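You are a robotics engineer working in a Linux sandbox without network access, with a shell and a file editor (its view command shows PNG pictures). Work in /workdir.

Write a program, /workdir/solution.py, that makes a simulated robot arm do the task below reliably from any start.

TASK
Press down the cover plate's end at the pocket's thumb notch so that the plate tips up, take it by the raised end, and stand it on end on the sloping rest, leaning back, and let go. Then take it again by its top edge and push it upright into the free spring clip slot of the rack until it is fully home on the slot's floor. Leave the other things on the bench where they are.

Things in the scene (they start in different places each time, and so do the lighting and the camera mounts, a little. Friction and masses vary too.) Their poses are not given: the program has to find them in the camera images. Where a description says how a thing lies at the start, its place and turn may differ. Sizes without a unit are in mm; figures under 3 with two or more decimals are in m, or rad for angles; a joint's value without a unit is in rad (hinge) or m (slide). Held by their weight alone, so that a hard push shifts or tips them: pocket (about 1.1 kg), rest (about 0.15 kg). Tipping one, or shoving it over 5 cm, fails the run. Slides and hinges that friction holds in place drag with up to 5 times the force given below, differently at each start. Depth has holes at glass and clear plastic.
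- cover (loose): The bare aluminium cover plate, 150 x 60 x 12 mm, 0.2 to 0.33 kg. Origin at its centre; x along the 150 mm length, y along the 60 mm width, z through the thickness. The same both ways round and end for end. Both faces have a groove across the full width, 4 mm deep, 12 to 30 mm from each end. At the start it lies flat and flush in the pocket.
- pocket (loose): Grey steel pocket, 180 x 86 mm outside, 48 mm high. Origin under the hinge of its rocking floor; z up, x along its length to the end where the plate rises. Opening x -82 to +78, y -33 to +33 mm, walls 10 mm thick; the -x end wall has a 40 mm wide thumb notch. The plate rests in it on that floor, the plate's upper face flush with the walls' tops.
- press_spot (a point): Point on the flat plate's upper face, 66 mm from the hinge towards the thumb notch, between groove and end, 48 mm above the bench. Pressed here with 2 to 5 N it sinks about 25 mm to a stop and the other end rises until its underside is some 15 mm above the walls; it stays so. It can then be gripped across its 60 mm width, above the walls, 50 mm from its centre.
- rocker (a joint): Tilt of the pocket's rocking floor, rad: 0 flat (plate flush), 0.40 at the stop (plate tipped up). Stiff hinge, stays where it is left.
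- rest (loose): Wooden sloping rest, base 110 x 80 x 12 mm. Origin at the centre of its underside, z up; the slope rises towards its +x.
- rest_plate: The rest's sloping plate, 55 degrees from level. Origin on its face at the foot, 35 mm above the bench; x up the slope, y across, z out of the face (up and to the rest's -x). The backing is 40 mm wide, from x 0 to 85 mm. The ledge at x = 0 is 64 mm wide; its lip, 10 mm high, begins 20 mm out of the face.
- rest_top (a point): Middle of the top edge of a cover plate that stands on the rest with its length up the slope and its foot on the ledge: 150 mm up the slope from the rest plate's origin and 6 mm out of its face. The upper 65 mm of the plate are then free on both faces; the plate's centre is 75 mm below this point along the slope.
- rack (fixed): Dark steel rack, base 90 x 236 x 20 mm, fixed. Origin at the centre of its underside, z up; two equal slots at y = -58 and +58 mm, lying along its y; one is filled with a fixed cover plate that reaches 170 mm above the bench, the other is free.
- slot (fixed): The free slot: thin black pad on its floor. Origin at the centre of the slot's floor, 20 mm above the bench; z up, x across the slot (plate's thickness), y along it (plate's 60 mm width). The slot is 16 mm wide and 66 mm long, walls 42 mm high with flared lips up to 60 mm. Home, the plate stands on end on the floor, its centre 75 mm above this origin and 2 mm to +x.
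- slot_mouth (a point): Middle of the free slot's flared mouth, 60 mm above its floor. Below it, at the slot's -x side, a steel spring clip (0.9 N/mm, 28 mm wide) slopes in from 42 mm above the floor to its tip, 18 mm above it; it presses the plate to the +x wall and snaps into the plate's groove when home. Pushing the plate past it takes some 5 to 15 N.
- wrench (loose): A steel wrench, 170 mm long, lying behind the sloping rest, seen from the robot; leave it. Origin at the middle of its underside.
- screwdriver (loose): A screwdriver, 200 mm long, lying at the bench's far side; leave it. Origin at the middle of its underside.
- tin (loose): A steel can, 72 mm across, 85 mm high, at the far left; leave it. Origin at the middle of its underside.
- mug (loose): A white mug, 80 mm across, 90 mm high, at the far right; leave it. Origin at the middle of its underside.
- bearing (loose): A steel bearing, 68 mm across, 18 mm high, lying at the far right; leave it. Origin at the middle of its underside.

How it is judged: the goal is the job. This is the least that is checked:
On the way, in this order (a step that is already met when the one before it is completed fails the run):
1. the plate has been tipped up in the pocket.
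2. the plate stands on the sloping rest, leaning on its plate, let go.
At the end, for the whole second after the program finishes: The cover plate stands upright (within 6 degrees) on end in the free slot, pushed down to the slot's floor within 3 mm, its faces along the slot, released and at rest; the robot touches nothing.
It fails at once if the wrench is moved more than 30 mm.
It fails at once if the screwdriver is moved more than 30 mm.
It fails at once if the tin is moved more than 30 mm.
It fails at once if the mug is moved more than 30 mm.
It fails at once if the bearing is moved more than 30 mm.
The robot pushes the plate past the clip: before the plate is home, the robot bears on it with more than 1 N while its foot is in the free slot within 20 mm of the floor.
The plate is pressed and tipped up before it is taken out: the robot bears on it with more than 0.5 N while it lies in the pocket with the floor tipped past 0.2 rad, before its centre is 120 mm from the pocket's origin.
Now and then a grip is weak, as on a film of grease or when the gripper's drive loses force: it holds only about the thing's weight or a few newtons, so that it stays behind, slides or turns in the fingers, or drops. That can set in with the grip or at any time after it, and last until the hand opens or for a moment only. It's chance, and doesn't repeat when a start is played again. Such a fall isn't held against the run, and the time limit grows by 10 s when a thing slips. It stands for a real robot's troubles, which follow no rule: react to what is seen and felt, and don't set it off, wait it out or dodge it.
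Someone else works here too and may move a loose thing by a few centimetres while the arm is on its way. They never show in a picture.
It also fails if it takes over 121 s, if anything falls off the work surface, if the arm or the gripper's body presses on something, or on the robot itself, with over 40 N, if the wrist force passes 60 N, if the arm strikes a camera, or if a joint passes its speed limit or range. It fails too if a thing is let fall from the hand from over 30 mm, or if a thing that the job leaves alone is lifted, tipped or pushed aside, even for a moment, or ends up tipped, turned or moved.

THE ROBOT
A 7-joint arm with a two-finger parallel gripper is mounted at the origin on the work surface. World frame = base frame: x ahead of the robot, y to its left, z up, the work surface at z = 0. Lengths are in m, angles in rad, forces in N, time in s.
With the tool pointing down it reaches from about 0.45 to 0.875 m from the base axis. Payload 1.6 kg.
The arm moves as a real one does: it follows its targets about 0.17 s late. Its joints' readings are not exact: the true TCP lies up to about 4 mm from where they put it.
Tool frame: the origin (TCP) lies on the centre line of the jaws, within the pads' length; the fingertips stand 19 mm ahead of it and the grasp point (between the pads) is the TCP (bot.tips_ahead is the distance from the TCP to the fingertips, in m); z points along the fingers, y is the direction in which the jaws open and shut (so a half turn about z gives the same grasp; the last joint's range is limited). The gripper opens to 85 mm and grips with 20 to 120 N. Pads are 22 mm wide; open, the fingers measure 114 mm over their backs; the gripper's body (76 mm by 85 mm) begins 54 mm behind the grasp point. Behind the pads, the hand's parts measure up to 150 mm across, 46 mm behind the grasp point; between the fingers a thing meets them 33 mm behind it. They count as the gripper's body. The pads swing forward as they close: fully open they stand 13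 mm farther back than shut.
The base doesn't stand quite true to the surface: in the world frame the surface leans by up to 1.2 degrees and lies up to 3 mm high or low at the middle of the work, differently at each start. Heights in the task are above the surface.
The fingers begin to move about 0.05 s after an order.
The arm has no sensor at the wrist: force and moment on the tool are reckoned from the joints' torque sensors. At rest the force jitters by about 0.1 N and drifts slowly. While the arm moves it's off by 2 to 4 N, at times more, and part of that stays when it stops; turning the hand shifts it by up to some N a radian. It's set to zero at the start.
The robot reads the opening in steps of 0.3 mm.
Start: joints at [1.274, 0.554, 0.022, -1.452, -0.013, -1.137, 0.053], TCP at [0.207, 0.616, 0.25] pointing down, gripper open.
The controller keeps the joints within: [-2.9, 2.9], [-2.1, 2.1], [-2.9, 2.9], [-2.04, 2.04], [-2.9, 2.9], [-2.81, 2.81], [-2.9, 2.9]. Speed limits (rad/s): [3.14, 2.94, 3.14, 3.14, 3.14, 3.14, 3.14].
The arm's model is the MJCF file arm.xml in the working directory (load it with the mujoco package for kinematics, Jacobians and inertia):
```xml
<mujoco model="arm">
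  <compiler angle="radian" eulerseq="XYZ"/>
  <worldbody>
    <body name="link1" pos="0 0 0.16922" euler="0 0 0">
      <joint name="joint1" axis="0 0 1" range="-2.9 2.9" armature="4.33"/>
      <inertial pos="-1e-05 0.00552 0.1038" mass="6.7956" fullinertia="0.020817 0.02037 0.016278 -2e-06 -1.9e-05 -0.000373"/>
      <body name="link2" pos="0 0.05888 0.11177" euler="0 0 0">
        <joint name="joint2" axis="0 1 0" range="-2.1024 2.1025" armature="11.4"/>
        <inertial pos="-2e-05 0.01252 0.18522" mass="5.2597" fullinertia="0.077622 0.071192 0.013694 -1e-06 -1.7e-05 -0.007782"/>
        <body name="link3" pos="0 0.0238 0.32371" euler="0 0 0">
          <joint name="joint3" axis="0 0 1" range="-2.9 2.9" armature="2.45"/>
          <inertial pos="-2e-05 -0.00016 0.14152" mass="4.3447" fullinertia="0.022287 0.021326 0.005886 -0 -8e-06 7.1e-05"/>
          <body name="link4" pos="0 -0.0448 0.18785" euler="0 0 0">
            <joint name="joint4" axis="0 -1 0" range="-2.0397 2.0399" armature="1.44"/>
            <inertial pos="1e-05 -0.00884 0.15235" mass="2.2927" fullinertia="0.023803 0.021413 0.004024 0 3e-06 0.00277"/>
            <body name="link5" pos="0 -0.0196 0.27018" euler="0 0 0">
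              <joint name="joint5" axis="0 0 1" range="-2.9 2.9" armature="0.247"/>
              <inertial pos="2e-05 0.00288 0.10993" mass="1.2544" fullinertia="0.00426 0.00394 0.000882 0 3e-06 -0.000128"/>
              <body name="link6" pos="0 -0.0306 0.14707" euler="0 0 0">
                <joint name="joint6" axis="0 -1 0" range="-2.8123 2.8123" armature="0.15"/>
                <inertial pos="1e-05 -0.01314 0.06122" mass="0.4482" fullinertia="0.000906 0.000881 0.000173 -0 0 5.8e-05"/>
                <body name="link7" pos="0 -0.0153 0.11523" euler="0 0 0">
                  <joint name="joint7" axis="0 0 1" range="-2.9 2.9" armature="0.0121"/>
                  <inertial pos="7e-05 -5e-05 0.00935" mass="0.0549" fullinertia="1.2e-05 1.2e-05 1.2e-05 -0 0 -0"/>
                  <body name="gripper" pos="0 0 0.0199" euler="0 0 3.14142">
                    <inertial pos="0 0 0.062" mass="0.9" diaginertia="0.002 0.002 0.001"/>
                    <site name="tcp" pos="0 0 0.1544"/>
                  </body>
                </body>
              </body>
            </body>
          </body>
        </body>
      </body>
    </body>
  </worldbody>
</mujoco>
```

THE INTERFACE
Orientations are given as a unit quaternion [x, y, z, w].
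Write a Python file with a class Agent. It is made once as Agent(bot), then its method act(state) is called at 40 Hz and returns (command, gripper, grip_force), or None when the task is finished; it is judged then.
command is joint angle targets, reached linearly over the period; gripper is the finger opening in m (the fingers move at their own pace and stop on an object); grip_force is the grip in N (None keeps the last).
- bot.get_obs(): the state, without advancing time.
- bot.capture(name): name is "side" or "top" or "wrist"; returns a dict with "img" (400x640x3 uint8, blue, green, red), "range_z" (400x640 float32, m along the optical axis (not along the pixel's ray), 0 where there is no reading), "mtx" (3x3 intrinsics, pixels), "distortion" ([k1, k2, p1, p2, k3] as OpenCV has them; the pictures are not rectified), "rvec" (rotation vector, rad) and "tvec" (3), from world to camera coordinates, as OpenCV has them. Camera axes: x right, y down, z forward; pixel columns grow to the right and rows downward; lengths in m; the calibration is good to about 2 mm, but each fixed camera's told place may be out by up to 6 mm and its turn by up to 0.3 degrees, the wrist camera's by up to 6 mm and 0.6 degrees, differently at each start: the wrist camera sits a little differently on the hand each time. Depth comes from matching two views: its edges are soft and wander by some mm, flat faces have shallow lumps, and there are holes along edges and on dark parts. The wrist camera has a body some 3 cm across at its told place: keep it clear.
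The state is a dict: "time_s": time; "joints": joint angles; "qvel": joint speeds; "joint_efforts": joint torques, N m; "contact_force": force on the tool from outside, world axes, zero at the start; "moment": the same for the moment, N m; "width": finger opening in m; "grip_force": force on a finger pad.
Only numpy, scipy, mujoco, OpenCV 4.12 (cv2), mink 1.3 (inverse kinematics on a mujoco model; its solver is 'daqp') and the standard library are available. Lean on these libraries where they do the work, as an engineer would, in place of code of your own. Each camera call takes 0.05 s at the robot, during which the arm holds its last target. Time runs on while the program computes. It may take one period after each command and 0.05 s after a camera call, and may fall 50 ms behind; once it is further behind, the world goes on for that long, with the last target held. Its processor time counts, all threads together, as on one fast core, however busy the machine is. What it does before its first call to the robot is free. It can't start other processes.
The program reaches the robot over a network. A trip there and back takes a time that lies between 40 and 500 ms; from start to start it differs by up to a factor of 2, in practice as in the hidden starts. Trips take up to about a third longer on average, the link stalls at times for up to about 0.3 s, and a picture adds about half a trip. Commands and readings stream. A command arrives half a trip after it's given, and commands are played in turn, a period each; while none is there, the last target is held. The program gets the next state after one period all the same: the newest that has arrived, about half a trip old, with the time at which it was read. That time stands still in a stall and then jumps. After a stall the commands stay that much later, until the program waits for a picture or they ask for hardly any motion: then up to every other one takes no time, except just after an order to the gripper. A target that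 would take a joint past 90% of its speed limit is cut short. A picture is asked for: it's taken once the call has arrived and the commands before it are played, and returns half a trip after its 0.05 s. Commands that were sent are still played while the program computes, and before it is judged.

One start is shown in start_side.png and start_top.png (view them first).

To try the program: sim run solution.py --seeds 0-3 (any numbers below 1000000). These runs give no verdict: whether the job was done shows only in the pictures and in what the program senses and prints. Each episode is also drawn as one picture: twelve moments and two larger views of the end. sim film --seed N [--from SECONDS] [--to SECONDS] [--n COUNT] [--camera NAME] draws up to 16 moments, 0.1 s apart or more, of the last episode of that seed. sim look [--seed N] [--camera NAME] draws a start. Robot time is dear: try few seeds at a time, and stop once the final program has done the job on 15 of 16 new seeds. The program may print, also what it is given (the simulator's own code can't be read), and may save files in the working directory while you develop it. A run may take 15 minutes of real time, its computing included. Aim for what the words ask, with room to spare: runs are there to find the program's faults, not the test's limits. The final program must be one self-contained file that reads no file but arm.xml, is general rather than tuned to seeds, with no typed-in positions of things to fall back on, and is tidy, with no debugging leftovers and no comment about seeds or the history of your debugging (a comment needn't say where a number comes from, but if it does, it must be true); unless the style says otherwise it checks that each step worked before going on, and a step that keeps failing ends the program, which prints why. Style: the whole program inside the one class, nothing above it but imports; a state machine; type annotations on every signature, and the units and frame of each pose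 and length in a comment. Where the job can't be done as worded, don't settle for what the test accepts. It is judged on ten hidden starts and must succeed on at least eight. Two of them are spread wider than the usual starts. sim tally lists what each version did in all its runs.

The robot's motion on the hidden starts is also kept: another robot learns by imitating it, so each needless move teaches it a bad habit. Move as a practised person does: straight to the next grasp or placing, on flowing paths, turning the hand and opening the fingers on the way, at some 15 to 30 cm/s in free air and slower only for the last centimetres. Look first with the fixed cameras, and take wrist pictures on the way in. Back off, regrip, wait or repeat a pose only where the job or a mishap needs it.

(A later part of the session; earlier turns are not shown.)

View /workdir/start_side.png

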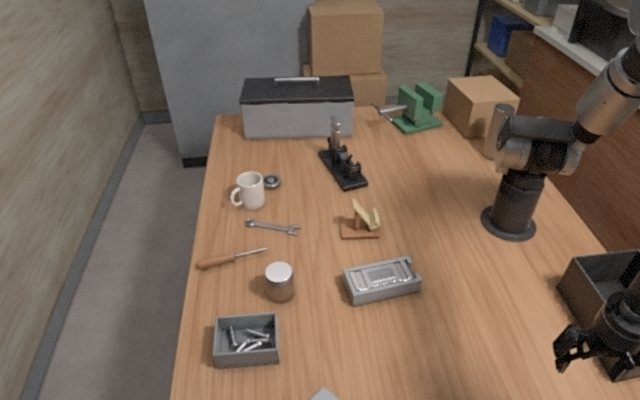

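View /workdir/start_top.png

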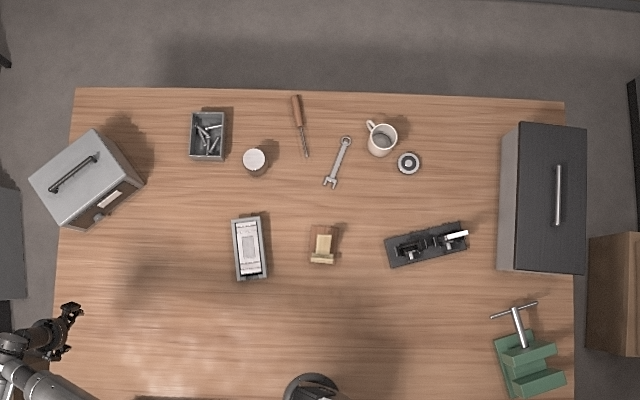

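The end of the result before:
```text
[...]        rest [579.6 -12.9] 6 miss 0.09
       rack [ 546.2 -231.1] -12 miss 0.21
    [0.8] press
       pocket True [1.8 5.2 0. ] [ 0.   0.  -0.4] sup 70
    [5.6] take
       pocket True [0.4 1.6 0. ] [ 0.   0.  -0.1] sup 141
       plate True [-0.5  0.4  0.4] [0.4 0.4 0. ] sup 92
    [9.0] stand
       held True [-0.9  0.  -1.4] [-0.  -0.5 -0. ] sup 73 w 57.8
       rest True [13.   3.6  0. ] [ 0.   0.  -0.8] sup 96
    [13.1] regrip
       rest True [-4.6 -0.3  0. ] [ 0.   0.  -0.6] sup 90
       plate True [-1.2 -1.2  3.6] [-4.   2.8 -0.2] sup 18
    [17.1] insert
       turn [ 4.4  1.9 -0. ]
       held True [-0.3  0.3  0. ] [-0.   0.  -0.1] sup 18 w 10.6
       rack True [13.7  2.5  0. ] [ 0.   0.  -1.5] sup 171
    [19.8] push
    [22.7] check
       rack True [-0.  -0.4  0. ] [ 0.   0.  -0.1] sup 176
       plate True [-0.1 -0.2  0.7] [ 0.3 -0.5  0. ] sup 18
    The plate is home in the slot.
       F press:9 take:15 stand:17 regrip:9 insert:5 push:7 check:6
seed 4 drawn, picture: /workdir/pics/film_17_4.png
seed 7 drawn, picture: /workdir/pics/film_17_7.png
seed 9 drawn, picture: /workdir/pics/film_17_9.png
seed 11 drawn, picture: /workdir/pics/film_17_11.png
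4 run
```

```bash
cd /workdir; python dev/tr.py 6945 4.7 6.4 pocket; echo; python dev/tr.py 6945 12.9 14.2 rest | head -40; python dev/tr.py 6945 11.2 14.2 rest | tail -26;  python dev/tr.py 98875 11.2 13.5 rest | tail -26; python dev/pl.py 6945
```

View /workdir/pics/a.png

```text
4.71 [-66.0  -0.0  52.6] [-63.9   0.3 105.4] [2.5 5.8 0.9] 0.0 0 [0.0, -1.94, 0.02, -0.57]
4.76 [-66.0  -0.0  50.6] [-64.5  -0.1  99.2] [2.5 4.5 1.9] 0.0 0 [0.0, -1.94, 0.02, -0.57]
4.81 [-66.0  -0.0  48.6] [-65.1  -0.3  93.2] [2.7 3.7 1.0] 0.0 0 [0.0, -1.94, 0.02, -0.56]
4.86 [-66.0  -0.0  46.7] [-65.5  -0.4  87.5] [2.6 4.9 1.0] 0.0 0 [0.0, -1.94, 0.02, -0.56]
4.91 [-66.0  -0.0  45.0] [-65.8  -0.5  82.2] [ 4.2  5.9 -0.1] 0.0 0 [0.0, -1.94, 0.02, -0.56]
4.96 [-66.0  -0.0  43.7] [-66.0  -0.5  77.7] [1.8 4.9 0.9] 0.0 0 [0.0, -1.94, 0.02, -0.55]
5.01 [-66.0  -0.0  42.8] [-66.1  -0.4  73.8] [2.2 6.3 0.8] 0.0 1 [0.0, -1.94, 0.02, -0.55]
5.06 [-66.0  -0.0  42.3] [-66.2  -0.3  71.0] [-0.4  5.3  9.0] 0.0 5 [0.0, -1.94, 0.02, -0.55]
5.11 [-66.0  -0.0  42.1] [-66.2  -0.0  68.7] [-1.4  6.1  8.7] -0.0 5 [0.0, -1.94, 0.02, -0.55]
5.16 [-66.0   0.0  42.0] [-66.3   0.1  66.6] [-1.2  5.8  8.4] -0.0 5 [0.0, -1.94, 0.02, -0.55]
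5.21 [-66.0   0.0  42.0] [-66.4   0.2  64.5] [-0.4  5.4 10.3] -0.0 5 [0.0, -1.94, 0.02, -0.55]
5.26 [-66.0   0.0  42.0] [-66.5   0.2  62.5] [-1.3  3.7 10.9] -0.0 5 [0.0, -1.94, 0.02, -0.55]
5.30 [-66.0  -0.0  42.1] [-66.5   0.1  60.8] [-0.7  4.3 11.0] -0.0 4 [-0.0, -1.94, 0.02, -0.55]
5.36 [-66.0   0.0  42.9] [-66.5   0.1  58.4] [-1.2  4.7  9.2] -0.0 4 [-0.0, -1.94, 0.02, -0.55]
5.41 [-66.0  -0.0  45.2] [-66.5   0.2  56.4] [-0.4  5.5 10.1] -0.0 4 [-0.0, -1.94, 0.02, -0.56]
5.46 [-66.0   0.0  49.8] [-66.4   0.2  54.4] [ 0.6  4.6 10.9] -0.0 4 [-0.0, -1.94, 0.02, -0.57]
5.51 [-65.5   0.1  56.9] [-66.2   0.3  52.4] [ 0.5  4.1 10.4] -0.0 4 [0.0, -1.94, 0.02, -0.58]
5.56 [-64.0   0.3  65.5] [-66.1   0.4  50.5] [-0.2  5.8  9.2] -0.0 4 [0.0, -1.93, 0.02, -0.61]
5.61 [-60.4   0.7  74.3] [-66.1   0.5  48.6] [-0.7  5.9  8.3] -0.0 4 [0.0, -1.91, 0.03, -0.64]
5.66 [-54.2   1.4  81.8] [-66.2   0.4  47.0] [-5.3  6.1 25.1] -0.0 13 [0.0, -1.88, 0.04, -0.69]
5.71 [-45.3   2.3  87.3] [-66.7   0.5  46.2] [-7.9  5.6 39.2] -0.0 19 [0.0, -1.84, 0.05, -0.74]
5.76 [-34.2   3.3  90.9] [-67.0   0.6  45.8] [-10.1   4.8  43.1] -0.0 22 [0.0, -1.79, 0.07, -0.8]
5.81 [-21.7   4.2  93.7] [-67.0   0.8  45.6] [-10.8   3.9  45.7] -0.0 23 [0.0, -1.74, 0.09, -0.86]
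5.86 [-8.6  4.8 96.3] [-67.1   0.8  45.5] [-11.2   3.0  47.2] -0.0 24 [0.0, -1.68, 0.11, -0.92]
5.91 [ 4.4  5.1 99.2] [-66.7   1.3  45.4] [-9.0  5.6 37.2] -0.0 18 [0.0, -1.63, 0.13, -0.99]
5.95 [ 17.4   4.9 102.7] [-66.4   1.7  45.1] [-6.9  5.2 26.1] -0.0 13 [0.0, -1.57, 0.15, -1.06]
6.01 [ 29.9   4.3 106.5] [-66.2   1.7  44.9] [-2.2  5.4 15.0] -0.0 8 [0.0, -1.51, 0.17, -1.12]
6.06 [ 41.5   3.4 110.4] [-66.4   1.5  45.4] [1.0 6.9 4.1] -0.0 3 [0.0, -1.46, 0.18, -1.18]
6.11 [ 51.3   2.3 114.0] [-67.4   0.5  47.3] [ 2.1  5.0 -1.6] -0.0 0 [0.0, -1.41, 0.2, -1.23]
6.16 [ 58.7   1.4 116.8] [-68.1  -0.5  51.6] [ 1.8  4.2 -2.2] 0.0 0 [0.0, -1.37, 0.21, -1.27]
6.21 [ 63.4   0.6 118.8] [-66.9  -0.4  58.5] [2.6 4.7 0.0] 0.0 0 [0.0, -1.35, 0.22, -1.3]
6.26 [ 66.0   0.2 119.8] [-63.9   0.5  66.7] [0.6 4.9 2.0] 6.0 0 [0.0, -1.34, 0.22, -1.31]
6.31 [ 66.9   0.0 120.2] [-58.6   1.8  75.0] [-0.2  3.0  1.4] 13.4 0 [0.0, -1.33, 0.22, -1.32]
6.36 [ 67.1   0.0 120.3] [-51.0   3.4  82.3] [-0.7  2.9  1.9] 20.9 0 [0.0, -1.33, 0.22, -1.32]

12.92 [ 39.4   0.0 158.6] [ 46.1  -1.0 181.5] [ 0.2  5.6 -1.7] 58.1 96 [0.0, -1.95, -0.12, -0.61]
12.96 [ 39.5   0.0 158.6] [ 45.2  -1.3 178.2] [ 0.4  5.4 -1.4] 58.1 96 [0.0, -1.95, -0.12, -0.61]
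13.02 [ 39.5   0.0 158.6] [ 43.8  -1.4 174.3] [ 1.5  6.2 -2.0] 58.1 96 [0.0, -1.95, -0.12, -0.61]
13.07 [ 39.5   0.0 158.6] [ 42.7  -1.2 171.7] [ 0.4  6.4 -1.9] 58.1 96 [0.0, -1.95, -0.12, -0.61]
13.12 [ 39.5   0.0 158.6] [ 41.7  -1.0 169.5] [ 1.3  6.3 -1.6] 58.1 96 [0.0, -1.95, -0.12, -0.61]
13.16 [ 39.5   0.0 158.6] [ 41.0  -0.8 167.8] [ 1.6  6.7 -1.0] 58.1 96 [0.0, -1.95, -0.12, -0.61]
13.22 [ 39.5   0.0 158.6] [ 40.3  -0.6 165.7] [ 1.8  6.8 -0.2] 58.1 96 [0.0, -1.95, -0.12, -0.61]
13.27 [ 39.5   0.0 158.6] [ 40.0  -0.6 164.0] [3.0 6.5 0.5] 58.1 96 [0.0, -1.95, -0.12, -0.61]
13.32 [ 39.5   0.0 158.6] [ 39.4  -0.4 162.1] [2.8 7.1 0.0] 58.1 96 [0.0, -1.95, -0.12, -0.61]
13.37 [ 39.5   0.0 158.6] [ 38.9  -0.0 160.4] [ 2.3  6.5 -1.2] 58.1 96 [0.0, -1.95, -0.12, -0.61]
13.42 [ 39.5   0.0 158.6] [ 38.9   0.3 159.3] [2.3 6.8 0.2] 58.1 96 [0.0, -1.95, -0.12, -0.61]
13.47 [ 39.5   0.0 158.6] [ 39.3   0.7 158.9] [ 2.7  6.4 -0.6] 58.1 96 [0.0, -1.95, -0.12, -0.61]
13.52 [ 39.5   0.0 158.6] [ 39.4   0.9 158.7] [ 2.3  6.1 -0.7] 58.1 96 [0.0, -1.95, -0.12, -0.61]
13.57 [ 39.5   0.0 158.6] [ 39.4   0.9 158.6] [ 2.4  6.2 -0.8] 58.1 96 [0.0, -1.95, -0.12, -0.61]
13.61 [ 39.5   0.0 158.6] [ 39.3   0.9 158.6] [ 2.2  6.4 -1.5] 58.6 67 [0.0, -1.95, -0.12, -0.61]
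13.67 [ 39.5   0.0 158.6] [ 39.2   0.7 158.6] [1.5 7.2 0.3] 66.1 0 [0.0, -1.95, -0.12, -0.61]
13.72 [ 39.5  -0.0 158.7] [ 39.3   0.5 158.7] [1.5 7.4 0.0] 73.2 0 [0.0, -1.95, -0.12, -0.61]
13.77 [ 39.7   0.0 159.3] [ 39.4   0.4 158.7] [ 1.5  7.1 -0.2] 79.8 0 [0.0, -1.95, -0.12, -0.61]
13.82 [ 40.2   0.0 160.8] [ 39.4   0.3 158.7] [ 2.0  7.0 -0.1] 84.7 0 [0.0, -1.95, -0.12, -0.61]
13.87 [ 40.9   0.0 163.3] [ 39.4   0.2 158.7] [ 2.1  7.1 -0.3] 84.9 0 [0.0, -1.94, -0.11, -0.62]
13.92 [ 42.1   0.0 166.9] [ 39.5   0.2 158.7] [2.2 7.3 0.1] 84.9 0 [0.0, -1.93, -0.11, -0.63]
13.97 [ 43.4   0.0 171.0] [ 39.5   0.1 158.7] [ 2.3  7.3 -0.2] 84.9 0 [0.0, -1.92, -0.1, -0.64]
14.02 [ 44.8   0.0 175.1] [ 39.5   0.1 158.7] [2.4 7.2 0.2] 84.9 0 [0.0, -1.91, -0.08, -0.66]
14.07 [ 46.0   0.0 178.5] [ 39.5   0.0 158.7] [2.3 7.0 0.1] 84.9 0 [0.0, -1.89, -0.04, -0.69]
14.12 [ 47.1   0.0 181.0] [ 39.5   0.0 158.7] [2.2 7.1 0.1] 84.9 0 [0.0, -1.87, -0.0, -0.72]
14.17 [ 47.9   0.0 182.7] [ 39.5  -0.0 158.7] [2.4 7.1 0.2] 84.9 0 [0.0, -1.85, 0.04, -0.76]
12.94 [ 39.5   0.0 158.6] [ 45.5  -1.2 179.4] [ 0.6  5.1 -1.1] 58.1 96 [0.0, -1.95, -0.12, -0.61]
12.99 [ 39.5   0.0 158.6] [ 44.4  -1.4 175.9] [ 2.0  4.7 -2.1] 58.1 96 [0.0, -1.95, -0.12, -0.61]
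13.04 [ 39.5   0.0 158.6] [ 43.2  -1.3 173.0] [ 1.3  5.6 -2.6] 58.1 96 [0.0, -1.95, -0.12, -0.61]
13.09 [ 39.5   0.0 158.6] [ 42.2  -1.1 170.6] [ 1.3  5.8 -1.7] 58.1 96 [0.0, -1.95, -0.12, -0.61]
13.14 [ 39.5   0.0 158.6] [ 41.3  -0.8 168.5] [ 0.9  7.0 -1.0] 58.1 96 [0.0, -1.95, -0.12, -0.61]
13.19 [ 39.5   0.0 158.6] [ 40.5  -0.6 166.6] [ 1.4  7.0 -0.1] 58.1 96 [0.0, -1.95, -0.12, -0.61]
13.24 [ 39.5   0.0 158.6] [ 40.1  -0.6 164.9] [ 1.5  6.5 -0.3] 58.1 96 [0.0, -1.95, -0.12, -0.61]
13.29 [ 39.5   0.0 158.6] [ 39.7  -0.5 163.1] [ 3.0  6.8 -0.6] 58.1 96 [0.0, -1.95, -0.12, -0.61]
13.34 [ 39.5   0.0 158.6] [ 39.1  -0.2 161.2] [ 2.0  6.8 -0.6] 58.1 96 [0.0, -1.95, -0.12, -0.61]
13.39 [ 39.5   0.0 158.6] [ 38.8   0.1 159.8] [ 2.6  6.8 -0.6] 58.1 96 [0.0, -1.95, -0.12, -0.61]
13.44 [ 39.5   0.0 158.6] [ 39.1   0.5 159.1] [ 2.3  6.9 -0.3] 58.1 96 [0.0, -1.95, -0.12, -0.61]
13.49 [ 39.5   0.0 158.6] [ 39.4   0.8 158.8] [ 2.6  6.4 -0.4] 58.1 96 [0.0, -1.95, -0.12, -0.61]
13.54 [ 39.5   0.0 158.6] [ 39.4   0.9 158.7] [ 2.0  6.2 -1.0] 58.1 96 [0.0, -1.95, -0.12, -0.61]
13.59 [ 39.5   0.0 158.6] [ 39.4   0.9 158.7] [ 2.1  6.6 -0.8] 58.1 96 [0.0, -1.95, -0.12, -0.61]
13.64 [ 39.5   0.0 158.6] [ 39.2   0.7 158.6] [1.7 7.3 0.9] 62.6 0 [0.0, -1.95, -0.12, -0.61]
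13.69 [ 39.5   0.0 158.6] [ 39.3   0.6 158.7] [1.7 7.3 0.3] 69.8 0 [0.0, -1.95, -0.12, -0.61]
13.74 [ 39.6  -0.0 158.9] [ 39.4   0.5 158.7] [2.0 7.1 0.2] 76.4 0 [0.0, -1.95, -0.12, -0.61]
13.79 [ 39.9   0.0 159.9] [ 39.4   0.4 158.7] [ 1.8  7.2 -0.0] 82.9 0 [0.0, -1.95, -0.12, -0.61]
13.84 [ 40.5   0.0 161.9] [ 39.4   0.3 158.7] [ 2.2  7.2 -0.0] 84.9 0 [0.0, -1.94, -0.12, -0.62]
13.89 [ 41.5   0.0 165.0] [ 39.5   0.2 158.7] [ 2.0  7.3 -0.0] 84.9 0 [0.0, -1.94, -0.11, -0.62]
13.94 [ 42.7   0.0 168.9] [ 39.5   0.1 158.7] [2.2 7.2 0.1] 84.9 0 [0.0, -1.93, -0.11, -0.64]
13.99 [ 44.1   0.0 173.1] [ 39.5   0.1 158.7] [ 2.3  7.3 -0.1] 84.9 0 [0.0, -1.92, -0.09, -0.65]
14.04 [ 45.4   0.0 176.9] [ 39.5   0.0 158.7] [2.3 7.3 0.3] 84.9 0 [0.0, -1.9, -0.06, -0.68]
14.09 [ 46.6   0.0 179.9] [ 39.5   0.0 158.7] [2.3 7.1 0.2] 84.9 0 [0.0, -1.88, -0.02, -0.7]
14.14 [ 47.5   0.0 182.0] [ 39.5   0.0 158.7] [2.3 7.1 0.3] 84.9 0 [0.0, -1.86, 0.02, -0.74]
14.19 [ 48.3   0.0 183.4] [ 39.5  -0.0 158.7] [2.4 7.2 0.1] 84.9 0 [0.0, -1.83, 0.07, -0.78]
12.20 [ 37.9  -0.0 162.6] [ 45.3   0.3 194.0] [-2.9 -0.3 -1.4] 57.8 96 [-0.0, -1.9, 0.05, -0.39]
12.26 [ 37.6  -0.0 160.8] [ 45.3  -0.3 187.9] [-2.8  0.1 -2.1] 57.8 96 [-0.0, -1.9, 0.05, -0.39]
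12.30 [ 37.5  -0.0 159.3] [ 44.7  -0.5 183.8] [-2.0  1.1 -2.8] 57.8 96 [-0.0, -1.9, 0.05, -0.4]
12.35 [ 37.6  -0.0 158.2] [ 43.7  -0.6 179.3] [-1.7 -0.4 -1.9] 57.8 96 [-0.0, -1.89, 0.05, -0.4]
12.40 [ 37.8  -0.0 157.5] [ 42.6  -0.6 175.5] [-0.9 -0.4 -1.8] 57.8 96 [-0.0, -1.89, 0.04, -0.4]
12.45 [ 37.9  -0.0 157.2] [ 41.5  -0.5 172.3] [-2.3  1.6 -2.0] 57.8 96 [-0.0, -1.89, 0.04, -0.4]
12.50 [ 37.9  -0.0 157.1] [ 40.6  -0.4 169.8] [-3.9  1.6 -2.9] 57.8 96 [-0.0, -1.89, 0.04, -0.41]
12.55 [ 37.9  -0.0 157.1] [ 39.7  -0.2 167.7] [-3.4  1.1 -3.1] 57.8 96 [-0.0, -1.89, 0.04, -0.41]
12.60 [ 37.9  -0.0 157.1] [ 39.0  -0.1 165.9] [-1.8  0.7 -3.6] 57.8 96 [-0.0, -1.89, 0.04, -0.41]
12.65 [ 37.9  -0.0 157.1] [ 38.5  -0.0 164.1] [-2.9  1.1 -4.2] 57.8 96 [-0.0, -1.89, 0.04, -0.41]
12.70 [ 37.9  -0.0 157.1] [ 38.1  -0.0 162.4] [-2.4 -0.0 -4.5] 57.8 96 [-0.0, -1.89, 0.04, -0.41]
12.75 [ 37.9  -0.0 157.1] [ 37.7   0.0 160.6] [-2.0  0.3 -3.5] 57.8 96 [-0.0, -1.89, 0.04, -0.41]
12.80 [ 37.9  -0.0 157.1] [ 37.3   0.1 158.9] [-2.4  0.7 -3.8] 57.8 96 [-0.0, -1.89, 0.04, -0.41]
12.85 [ 37.9  -0.0 157.1] [ 37.4   0.1 157.9] [-2.4  1.5 -2.0] 57.8 96 [-0.0, -1.89, 0.04, -0.41]
12.90 [ 37.9  -0.0 157.1] [ 37.8  -0.1 157.5] [-2.5  2.1 -1.9] 57.8 97 [-0.0, -1.89, 0.04, -0.41]
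12.95 [ 37.9  -0.0 157.1] [ 38.1  -0.1 157.3] [-2.3  2.3 -2.6] 57.8 97 [-0.0, -1.89, 0.04, -0.41]
13.00 [ 37.9  -0.0 157.1] [ 38.1  -0.2 157.3] [-2.2  2.5 -2.5] 57.8 97 [-0.0, -1.89, 0.04, -0.41]
13.05 [ 37.9  -0.0 157.1] [ 38.0  -0.2 157.3] [-2.4  2.4 -3.4] 58.3 69 [-0.0, -1.89, 0.04, -0.41]
13.10 [ 37.9  -0.0 157.1] [ 37.9  -0.2 157.3] [-2.5  3.0 -0.2] 64.6 0 [-0.0, -1.89, 0.04, -0.41]
13.15 [ 38.0  -0.0 157.3] [ 38.1  -0.2 157.4] [-2.6  3.1 -0.6] 71.8 0 [-0.0, -1.89, 0.04, -0.41]
13.20 [ 38.1  -0.0 157.9] [ 38.1  -0.3 157.4] [-2.7  2.9 -0.8] 78.4 0 [-0.0, -1.89, 0.04, -0.41]
13.25 [ 38.5  -0.0 159.4] [ 38.0  -0.2 157.4] [-3.2  2.8 -0.7] 84.4 0 [-0.0, -1.89, 0.04, -0.41]
13.30 [ 39.1   0.0 161.9] [ 38.0  -0.2 157.4] [-3.2  2.8 -0.7] 84.9 0 [0.0, -1.88, 0.04, -0.42]
13.35 [ 40.0   0.0 165.5] [ 38.0  -0.2 157.4] [-3.2  2.8 -0.9] 84.9 0 [0.0, -1.88, 0.05, -0.43]
13.40 [ 41.1   0.0 169.7] [ 38.0  -0.3 157.4] [-3.0  2.8 -1.0] 84.9 0 [0.0, -1.86, 0.06, -0.45]
13.45 [ 42.2   0.0 173.7] [ 38.0  -0.3 157.4] [-3.0  3.0 -0.9] 84.9 0 [0.0, -1.85, 0.08, -0.48]
cpu [('press', 0.72), ('press', 0.23), ('take', 0.08), ('take', 0.22), ('stand', 0.23), ('regrip', 0.29), ('push', 0.26)]
```

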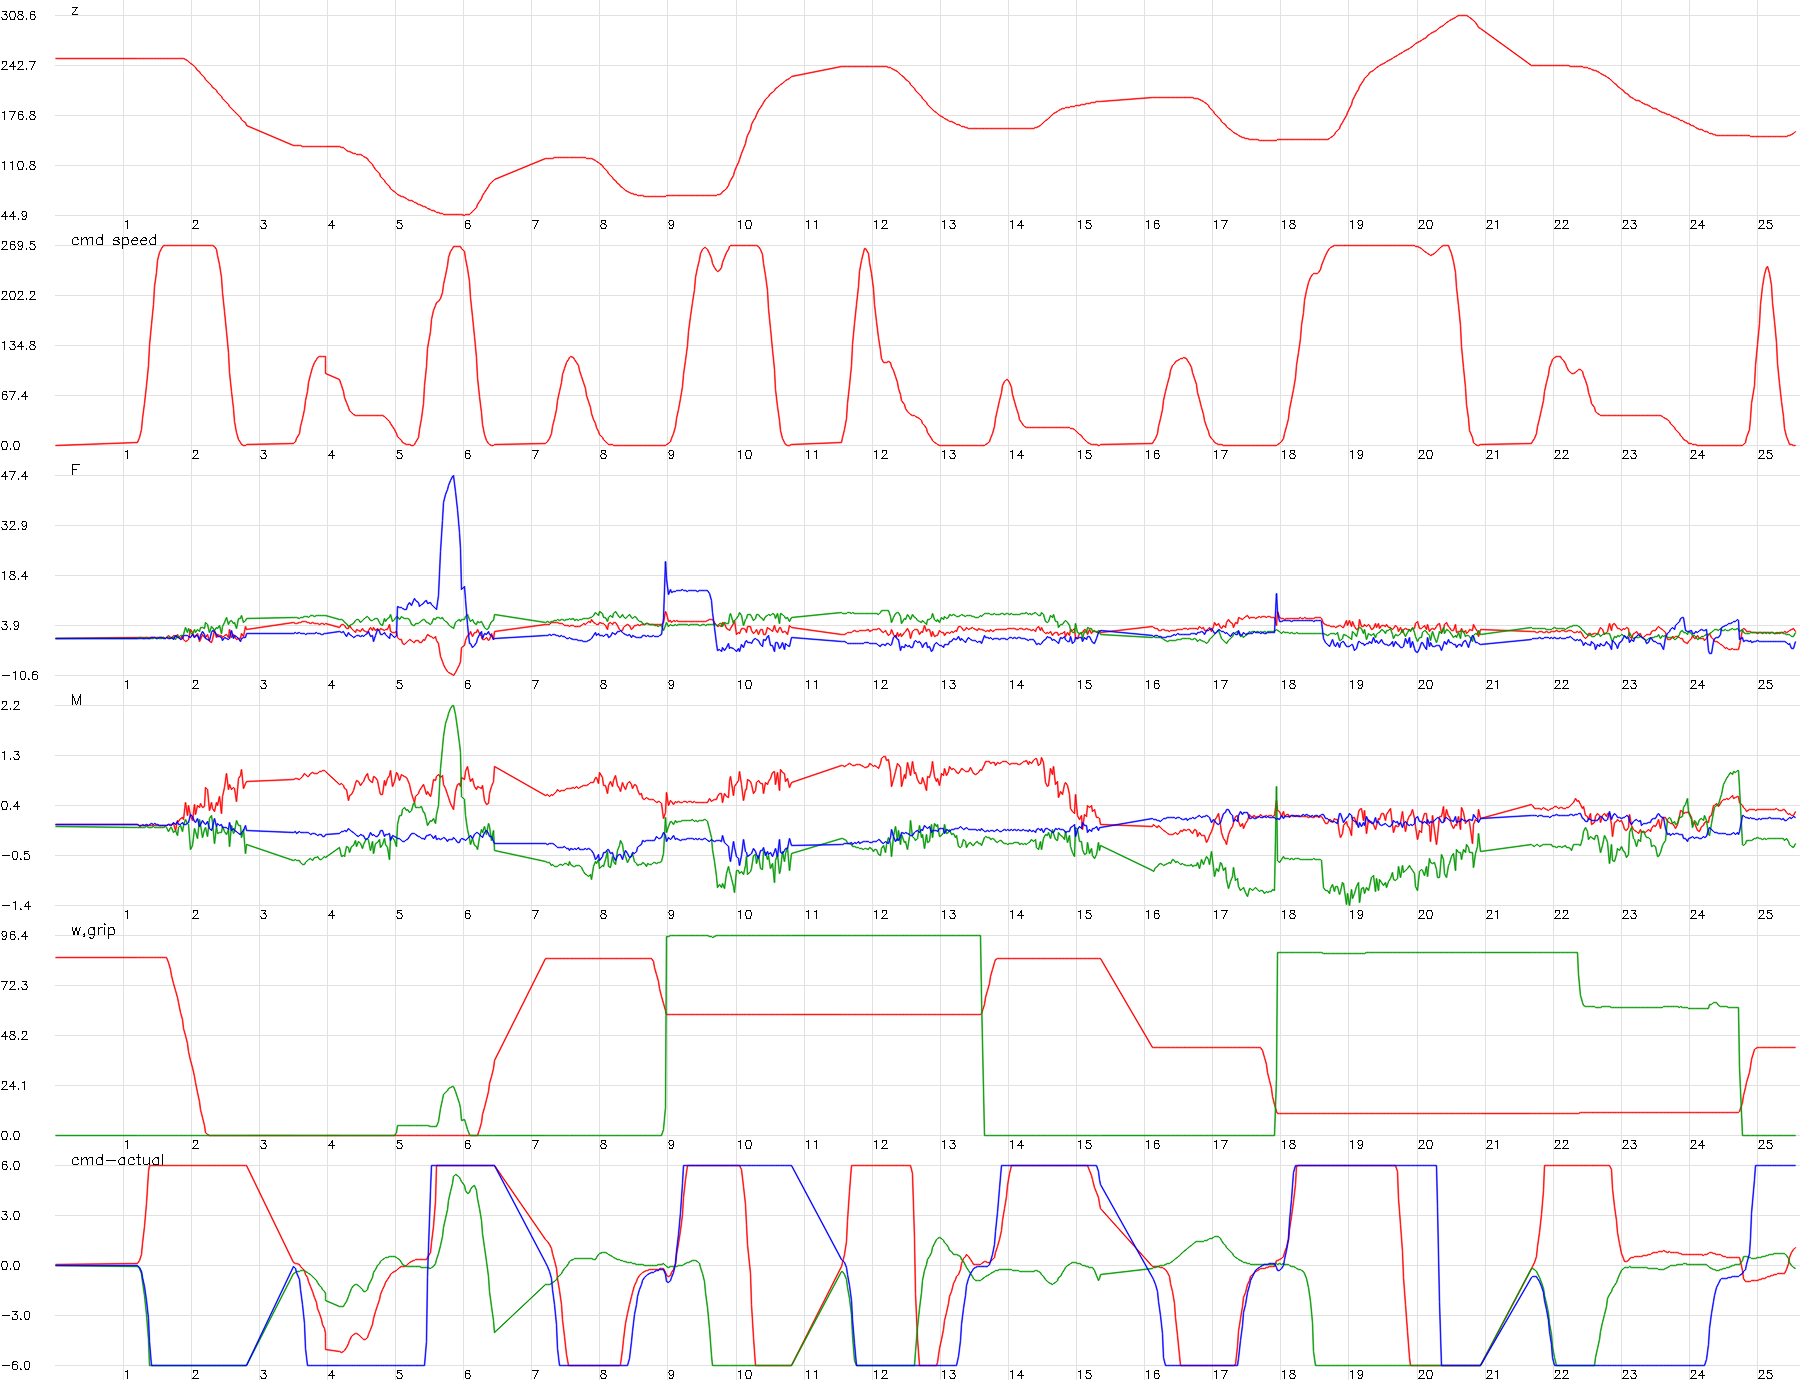

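```bash
cd /workdir; cat > dev/an3.py <<'E'
from sc import *
np.set_printoptions(precision=2,floatmode='fixed')
rows=[]
for i in (72139,9984,90163,52281,91585,98875,6945,82908,99946):
    L,V=load(i);a=restore(V,1);a.bench=V[1]['bench']
    k=[j for j,l in enumerate(L) if l['grip_force']>.3 and l['time_s']>V[1]['obs']['time_s']][0]
    z=[a._tool(L[j]['joints'])[2,3]*1e3-19 for j in (k-1,k)]
    P=a._into(a.view['tool'],a.view['points']);P=P[(abs(P[:,1])<.006)&(abs(P[:,0]-.011)<.002)&(P[:,2]<.04)]
    pl=a._into(V[1]['items'][0][1],a.view['points']);pl=pl[(abs(pl[:,0])<.03)&(abs(pl[:,1])<.02)]
    o=[]
    for v in V[1:]:
        p=(v['bench']@v['tool'])[:3,3]; o.append((v['bench'][2,3]-(v['bench'][:2,2]@V[1]['items'][0][1][:2,3]))*1e3)
    print(i,'contact',np.array(z),'tip seen',np.percentile(P[:,2],98)*1e3,'plate',np.median(pl[:,2])*1e3,'shift',V[1]['shift']*1e3,'lag',(V[1]['tool']-a._tool(V[1]['q']))[:3,3]*1e3,np.array(o))
    if i in(6945,9984,98875):
        a=restore(V,2);Q=a._into(a.view['tool'],a.view['points']);Q=Q[(Q[:,2]<.03)&(abs(Q[:,1])<.09)];col=np.zeros((len(Q),3),np.uint8)
        rows.append(np.hstack([scat(Q,(1,2),(-80,80,-60,20),6,col),scat(Q,(0,2),(-30,50,-60,20),6,col)]))
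cv2.imwrite('pics/a.png',np.vstack(rows))
E
python dev/an3.py
```

View /workdir/pics/a.png

```text
72139 contact [49.79 48.80] tip seen 8.183183810844634 plate 48.50062523922938 shift [2.09 3.50 2.16] lag [1.61 1.92 0.49] [ 0.83  0.90 -1.43  4.66  1.61  1.64]
9984 contact [49.65 48.54] tip seen 9.343127881976883 plate 48.459750686668926 shift [ 2.88 -2.65  3.12] lag [-0.33  2.72  0.93] [4.54 4.49 5.72 2.20 7.58 8.11]
90163 contact [49.23 48.51] tip seen 8.808725278102434 plate 48.550356554807514 shift [ 4.23 -1.31 -0.06] lag [-1.25  2.44  1.09] [ 4.51  4.06  3.65 -1.50  1.95  1.86]
52281 contact [48.48 47.46] tip seen 8.010909491031859 plate 48.35393570783983 shift [-0.81 -0.92  3.90] lag [1.53 1.71 0.49] [-4.03 -4.16 -3.74 -4.17 -5.48 -1.71 -6.03 -6.03]
91585 contact [49.13 48.07] tip seen 8.464369514616441 plate 48.347849784046005 shift [1.08 1.55 2.63] lag [-0.68  2.23  1.15] [ 0.41  0.05 -0.54  0.01 -1.63 -4.11  0.24  0.77]
98875 contact [52.10 50.76] tip seen 11.532314412132827 plate 48.3950970716881 shift [ 4.31 -2.02  2.02] lag [-0.13  2.59  0.29] [-6.67 -6.58 -6.33 -8.42 -6.99 -6.88]
6945 contact [56.67 54.85] tip seen 13.328747032525964 plate 48.351812205886176 shift [-1.63 -0.63  3.30] lag [-0.99  2.98  0.77] [-2.57 -2.15 -2.57 -3.31 -3.49 -3.75]
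82908 contact [48.12 47.14] tip seen 7.610025877169848 plate 48.357059683646185 shift [-0.27  1.12  2.56] lag [1.86 1.61 0.69] [-4.60 -4.38 -4.25 -3.16 -4.69 -4.64]
99946 contact [51.49 50.25] tip seen 7.555822373213731 plate 184.0692968288874 shift [-0.14 -2.84  2.62] lag [ 1.64  1.71 -0.12] [2.85 1.87 2.19 3.32 2.07 2.10]
```

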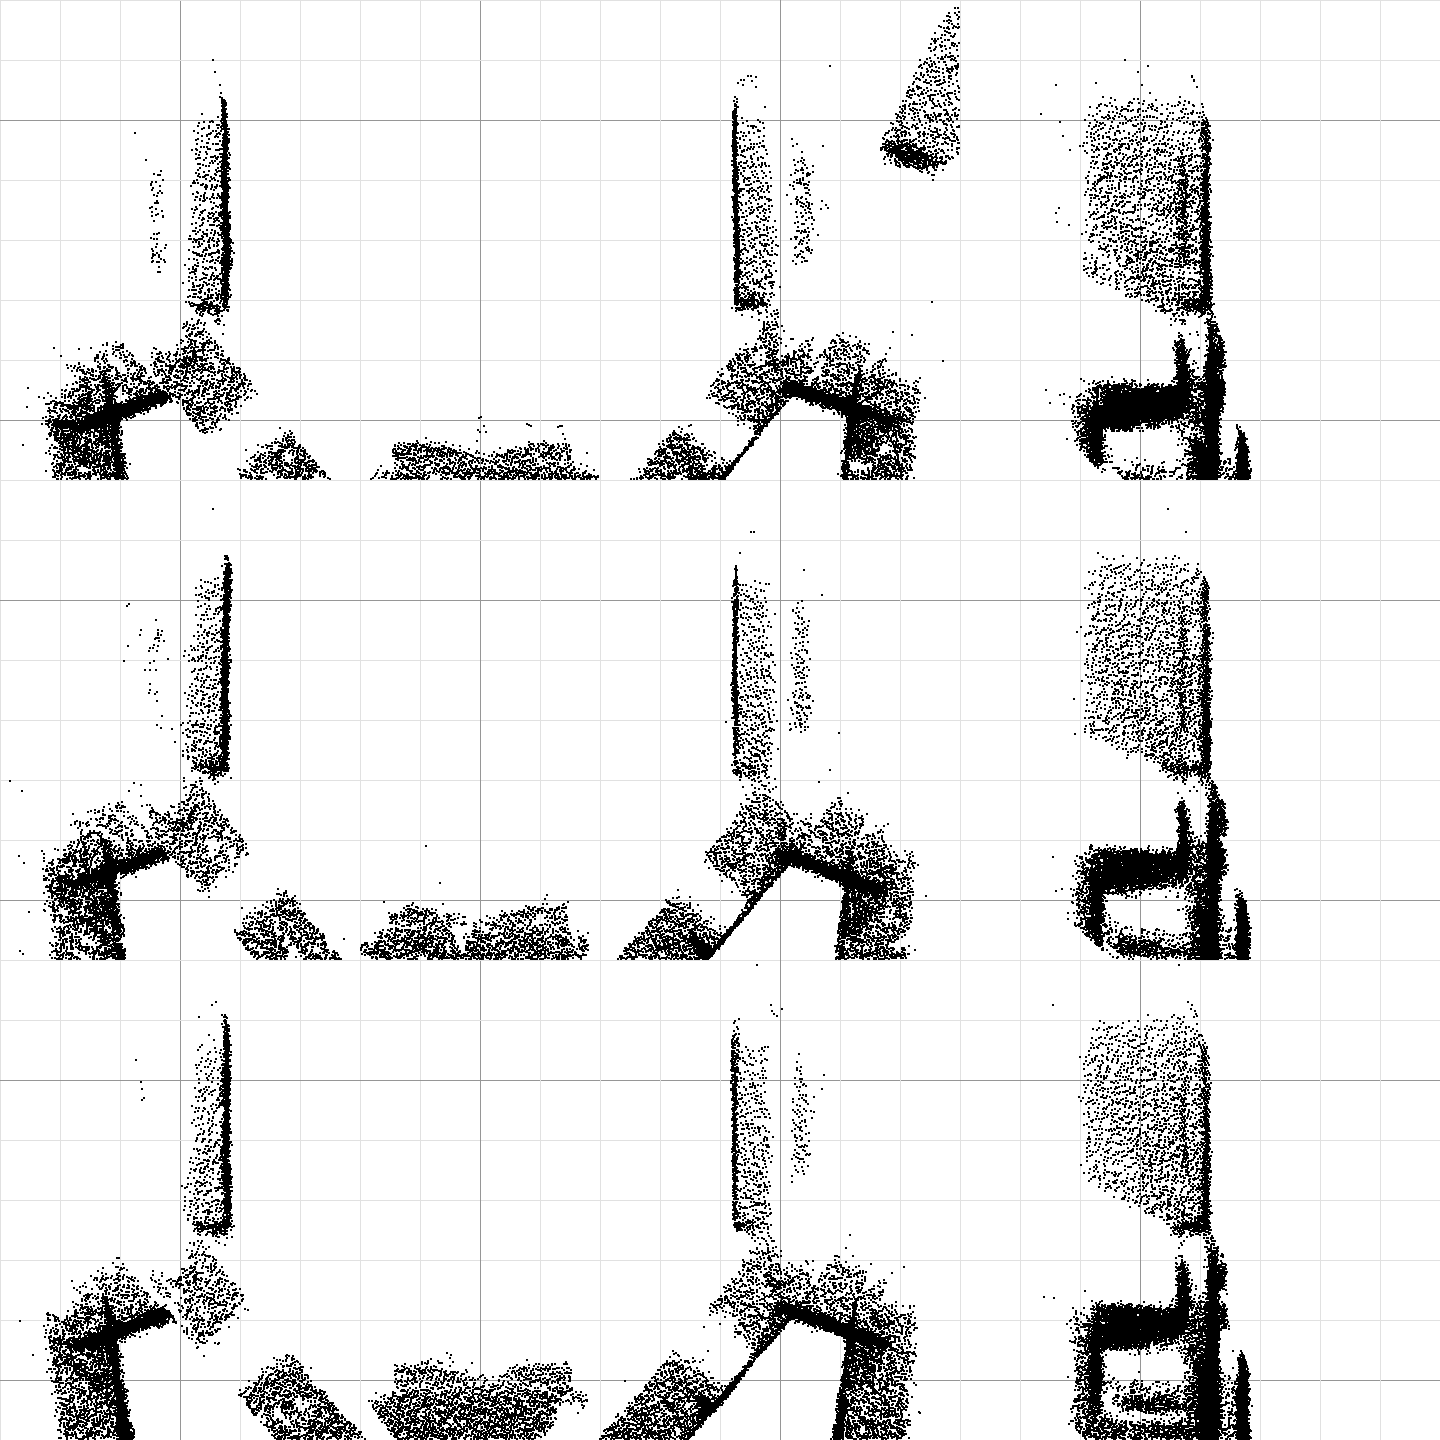

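```bash
cd /workdir; cat > dev/an4.py <<'E'
from sc import *
np.set_printoptions(precision=2,floatmode='fixed')
def stat(Q):
    y=abs(Q[:,1]);s=(y>.054)&(y<.060)&(abs(Q[:,0])<.004)&(Q[:,2]>-.062)&(Q[:,2]<-.034)
    b=(y>.0445)&(y<.048)&(Q[:,0]>.006)&(Q[:,0]<.0095)&(Q[:,2]>-.04)&(Q[:,2]<-.018)
    return np.percentile(Q[s,2],[25,50,75])*1e3,s.sum(),np.percentile(Q[b,2],[50])*1e3,b.sum()
for i,c in zip((72139,9984,90163,52281,91585,98875,6945,82908),(49.3,49.1,48.9,48,48.6,51.4,55.7,47.6)):
    L,V=load(i);a=restore(V,2);Q=a._into(a.view['tool'],a.view['points']);r=stat(Q);print(i,r,'link-contact',r[0][1]-(c-48),'base',r[2]-(c-48))
for i in range(4):
    b=Bot();b.D=pickle.load(open(f'data/s{i}.pkl','rb'));a=Agent(b);a.obs=b.D['st'];a.arm.update(a.obs['joints']);a._calibrate_wrist()
    print(a.mount_shift*1e3,stat(a._out_of(a.mount,a._capture('wrist')[3])+a.mount_shift))
E
python dev/an4.py
```

```text
72139 (array([-47.53, -46.91, -46.26]), np.int64(942), array([-30.92]), np.int64(61)) link-contact -48.20811011248678 base [-32.22]
9984 (array([-47.61, -46.83, -46.11]), np.int64(938), array([-30.92]), np.int64(73)) link-contact -47.93077093592472 base [-32.02]
90163 (array([-47.79, -47.11, -46.48]), np.int64(872), array([-31.19]), np.int64(66)) link-contact -48.01287240990403 base [-32.09]
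52281 (array([-47.81, -47.18, -46.51]), np.int64(909), array([-31.10]), np.int64(68)) link-contact -47.18125241020202 base [-31.10]
91585 (array([-47.60, -46.86, -46.16]), np.int64(919), array([-30.85]), np.int64(74)) link-contact -47.46132197536619 base [-31.45]
98875 (array([-45.23, -44.37, -43.58]), np.int64(843), array([-27.96]), np.int64(38)) link-contact -47.76718324027791 base [-31.36]
6945 (array([-58.71, -41.14, -40.16]), np.int64(1405), array([-24.31]), np.int64(44)) link-contact -48.842857004776405 base [-32.01]
82908 (array([-47.85, -47.18, -46.55]), np.int64(902), array([-31.23]), np.int64(49)) link-contact -46.78150798660116 base [-30.83]
[ 2.85 -2.64  3.09] (array([-47.77, -46.94, -46.20]), np.int64(973), array([-31.27]), np.int64(94))
[-0.79 -0.89  3.87] (array([-47.85, -47.21, -46.61]), np.int64(925), array([-31.29]), np.int64(86))
[ 4.12 -1.29 -0.00] (array([-47.87, -47.16, -46.48]), np.int64(855), array([-31.28]), np.int64(71))
[2.13 3.51 2.22] (array([-47.60, -46.87, -46.23]), np.int64(880), array([-31.22]), np.int64(66))
```

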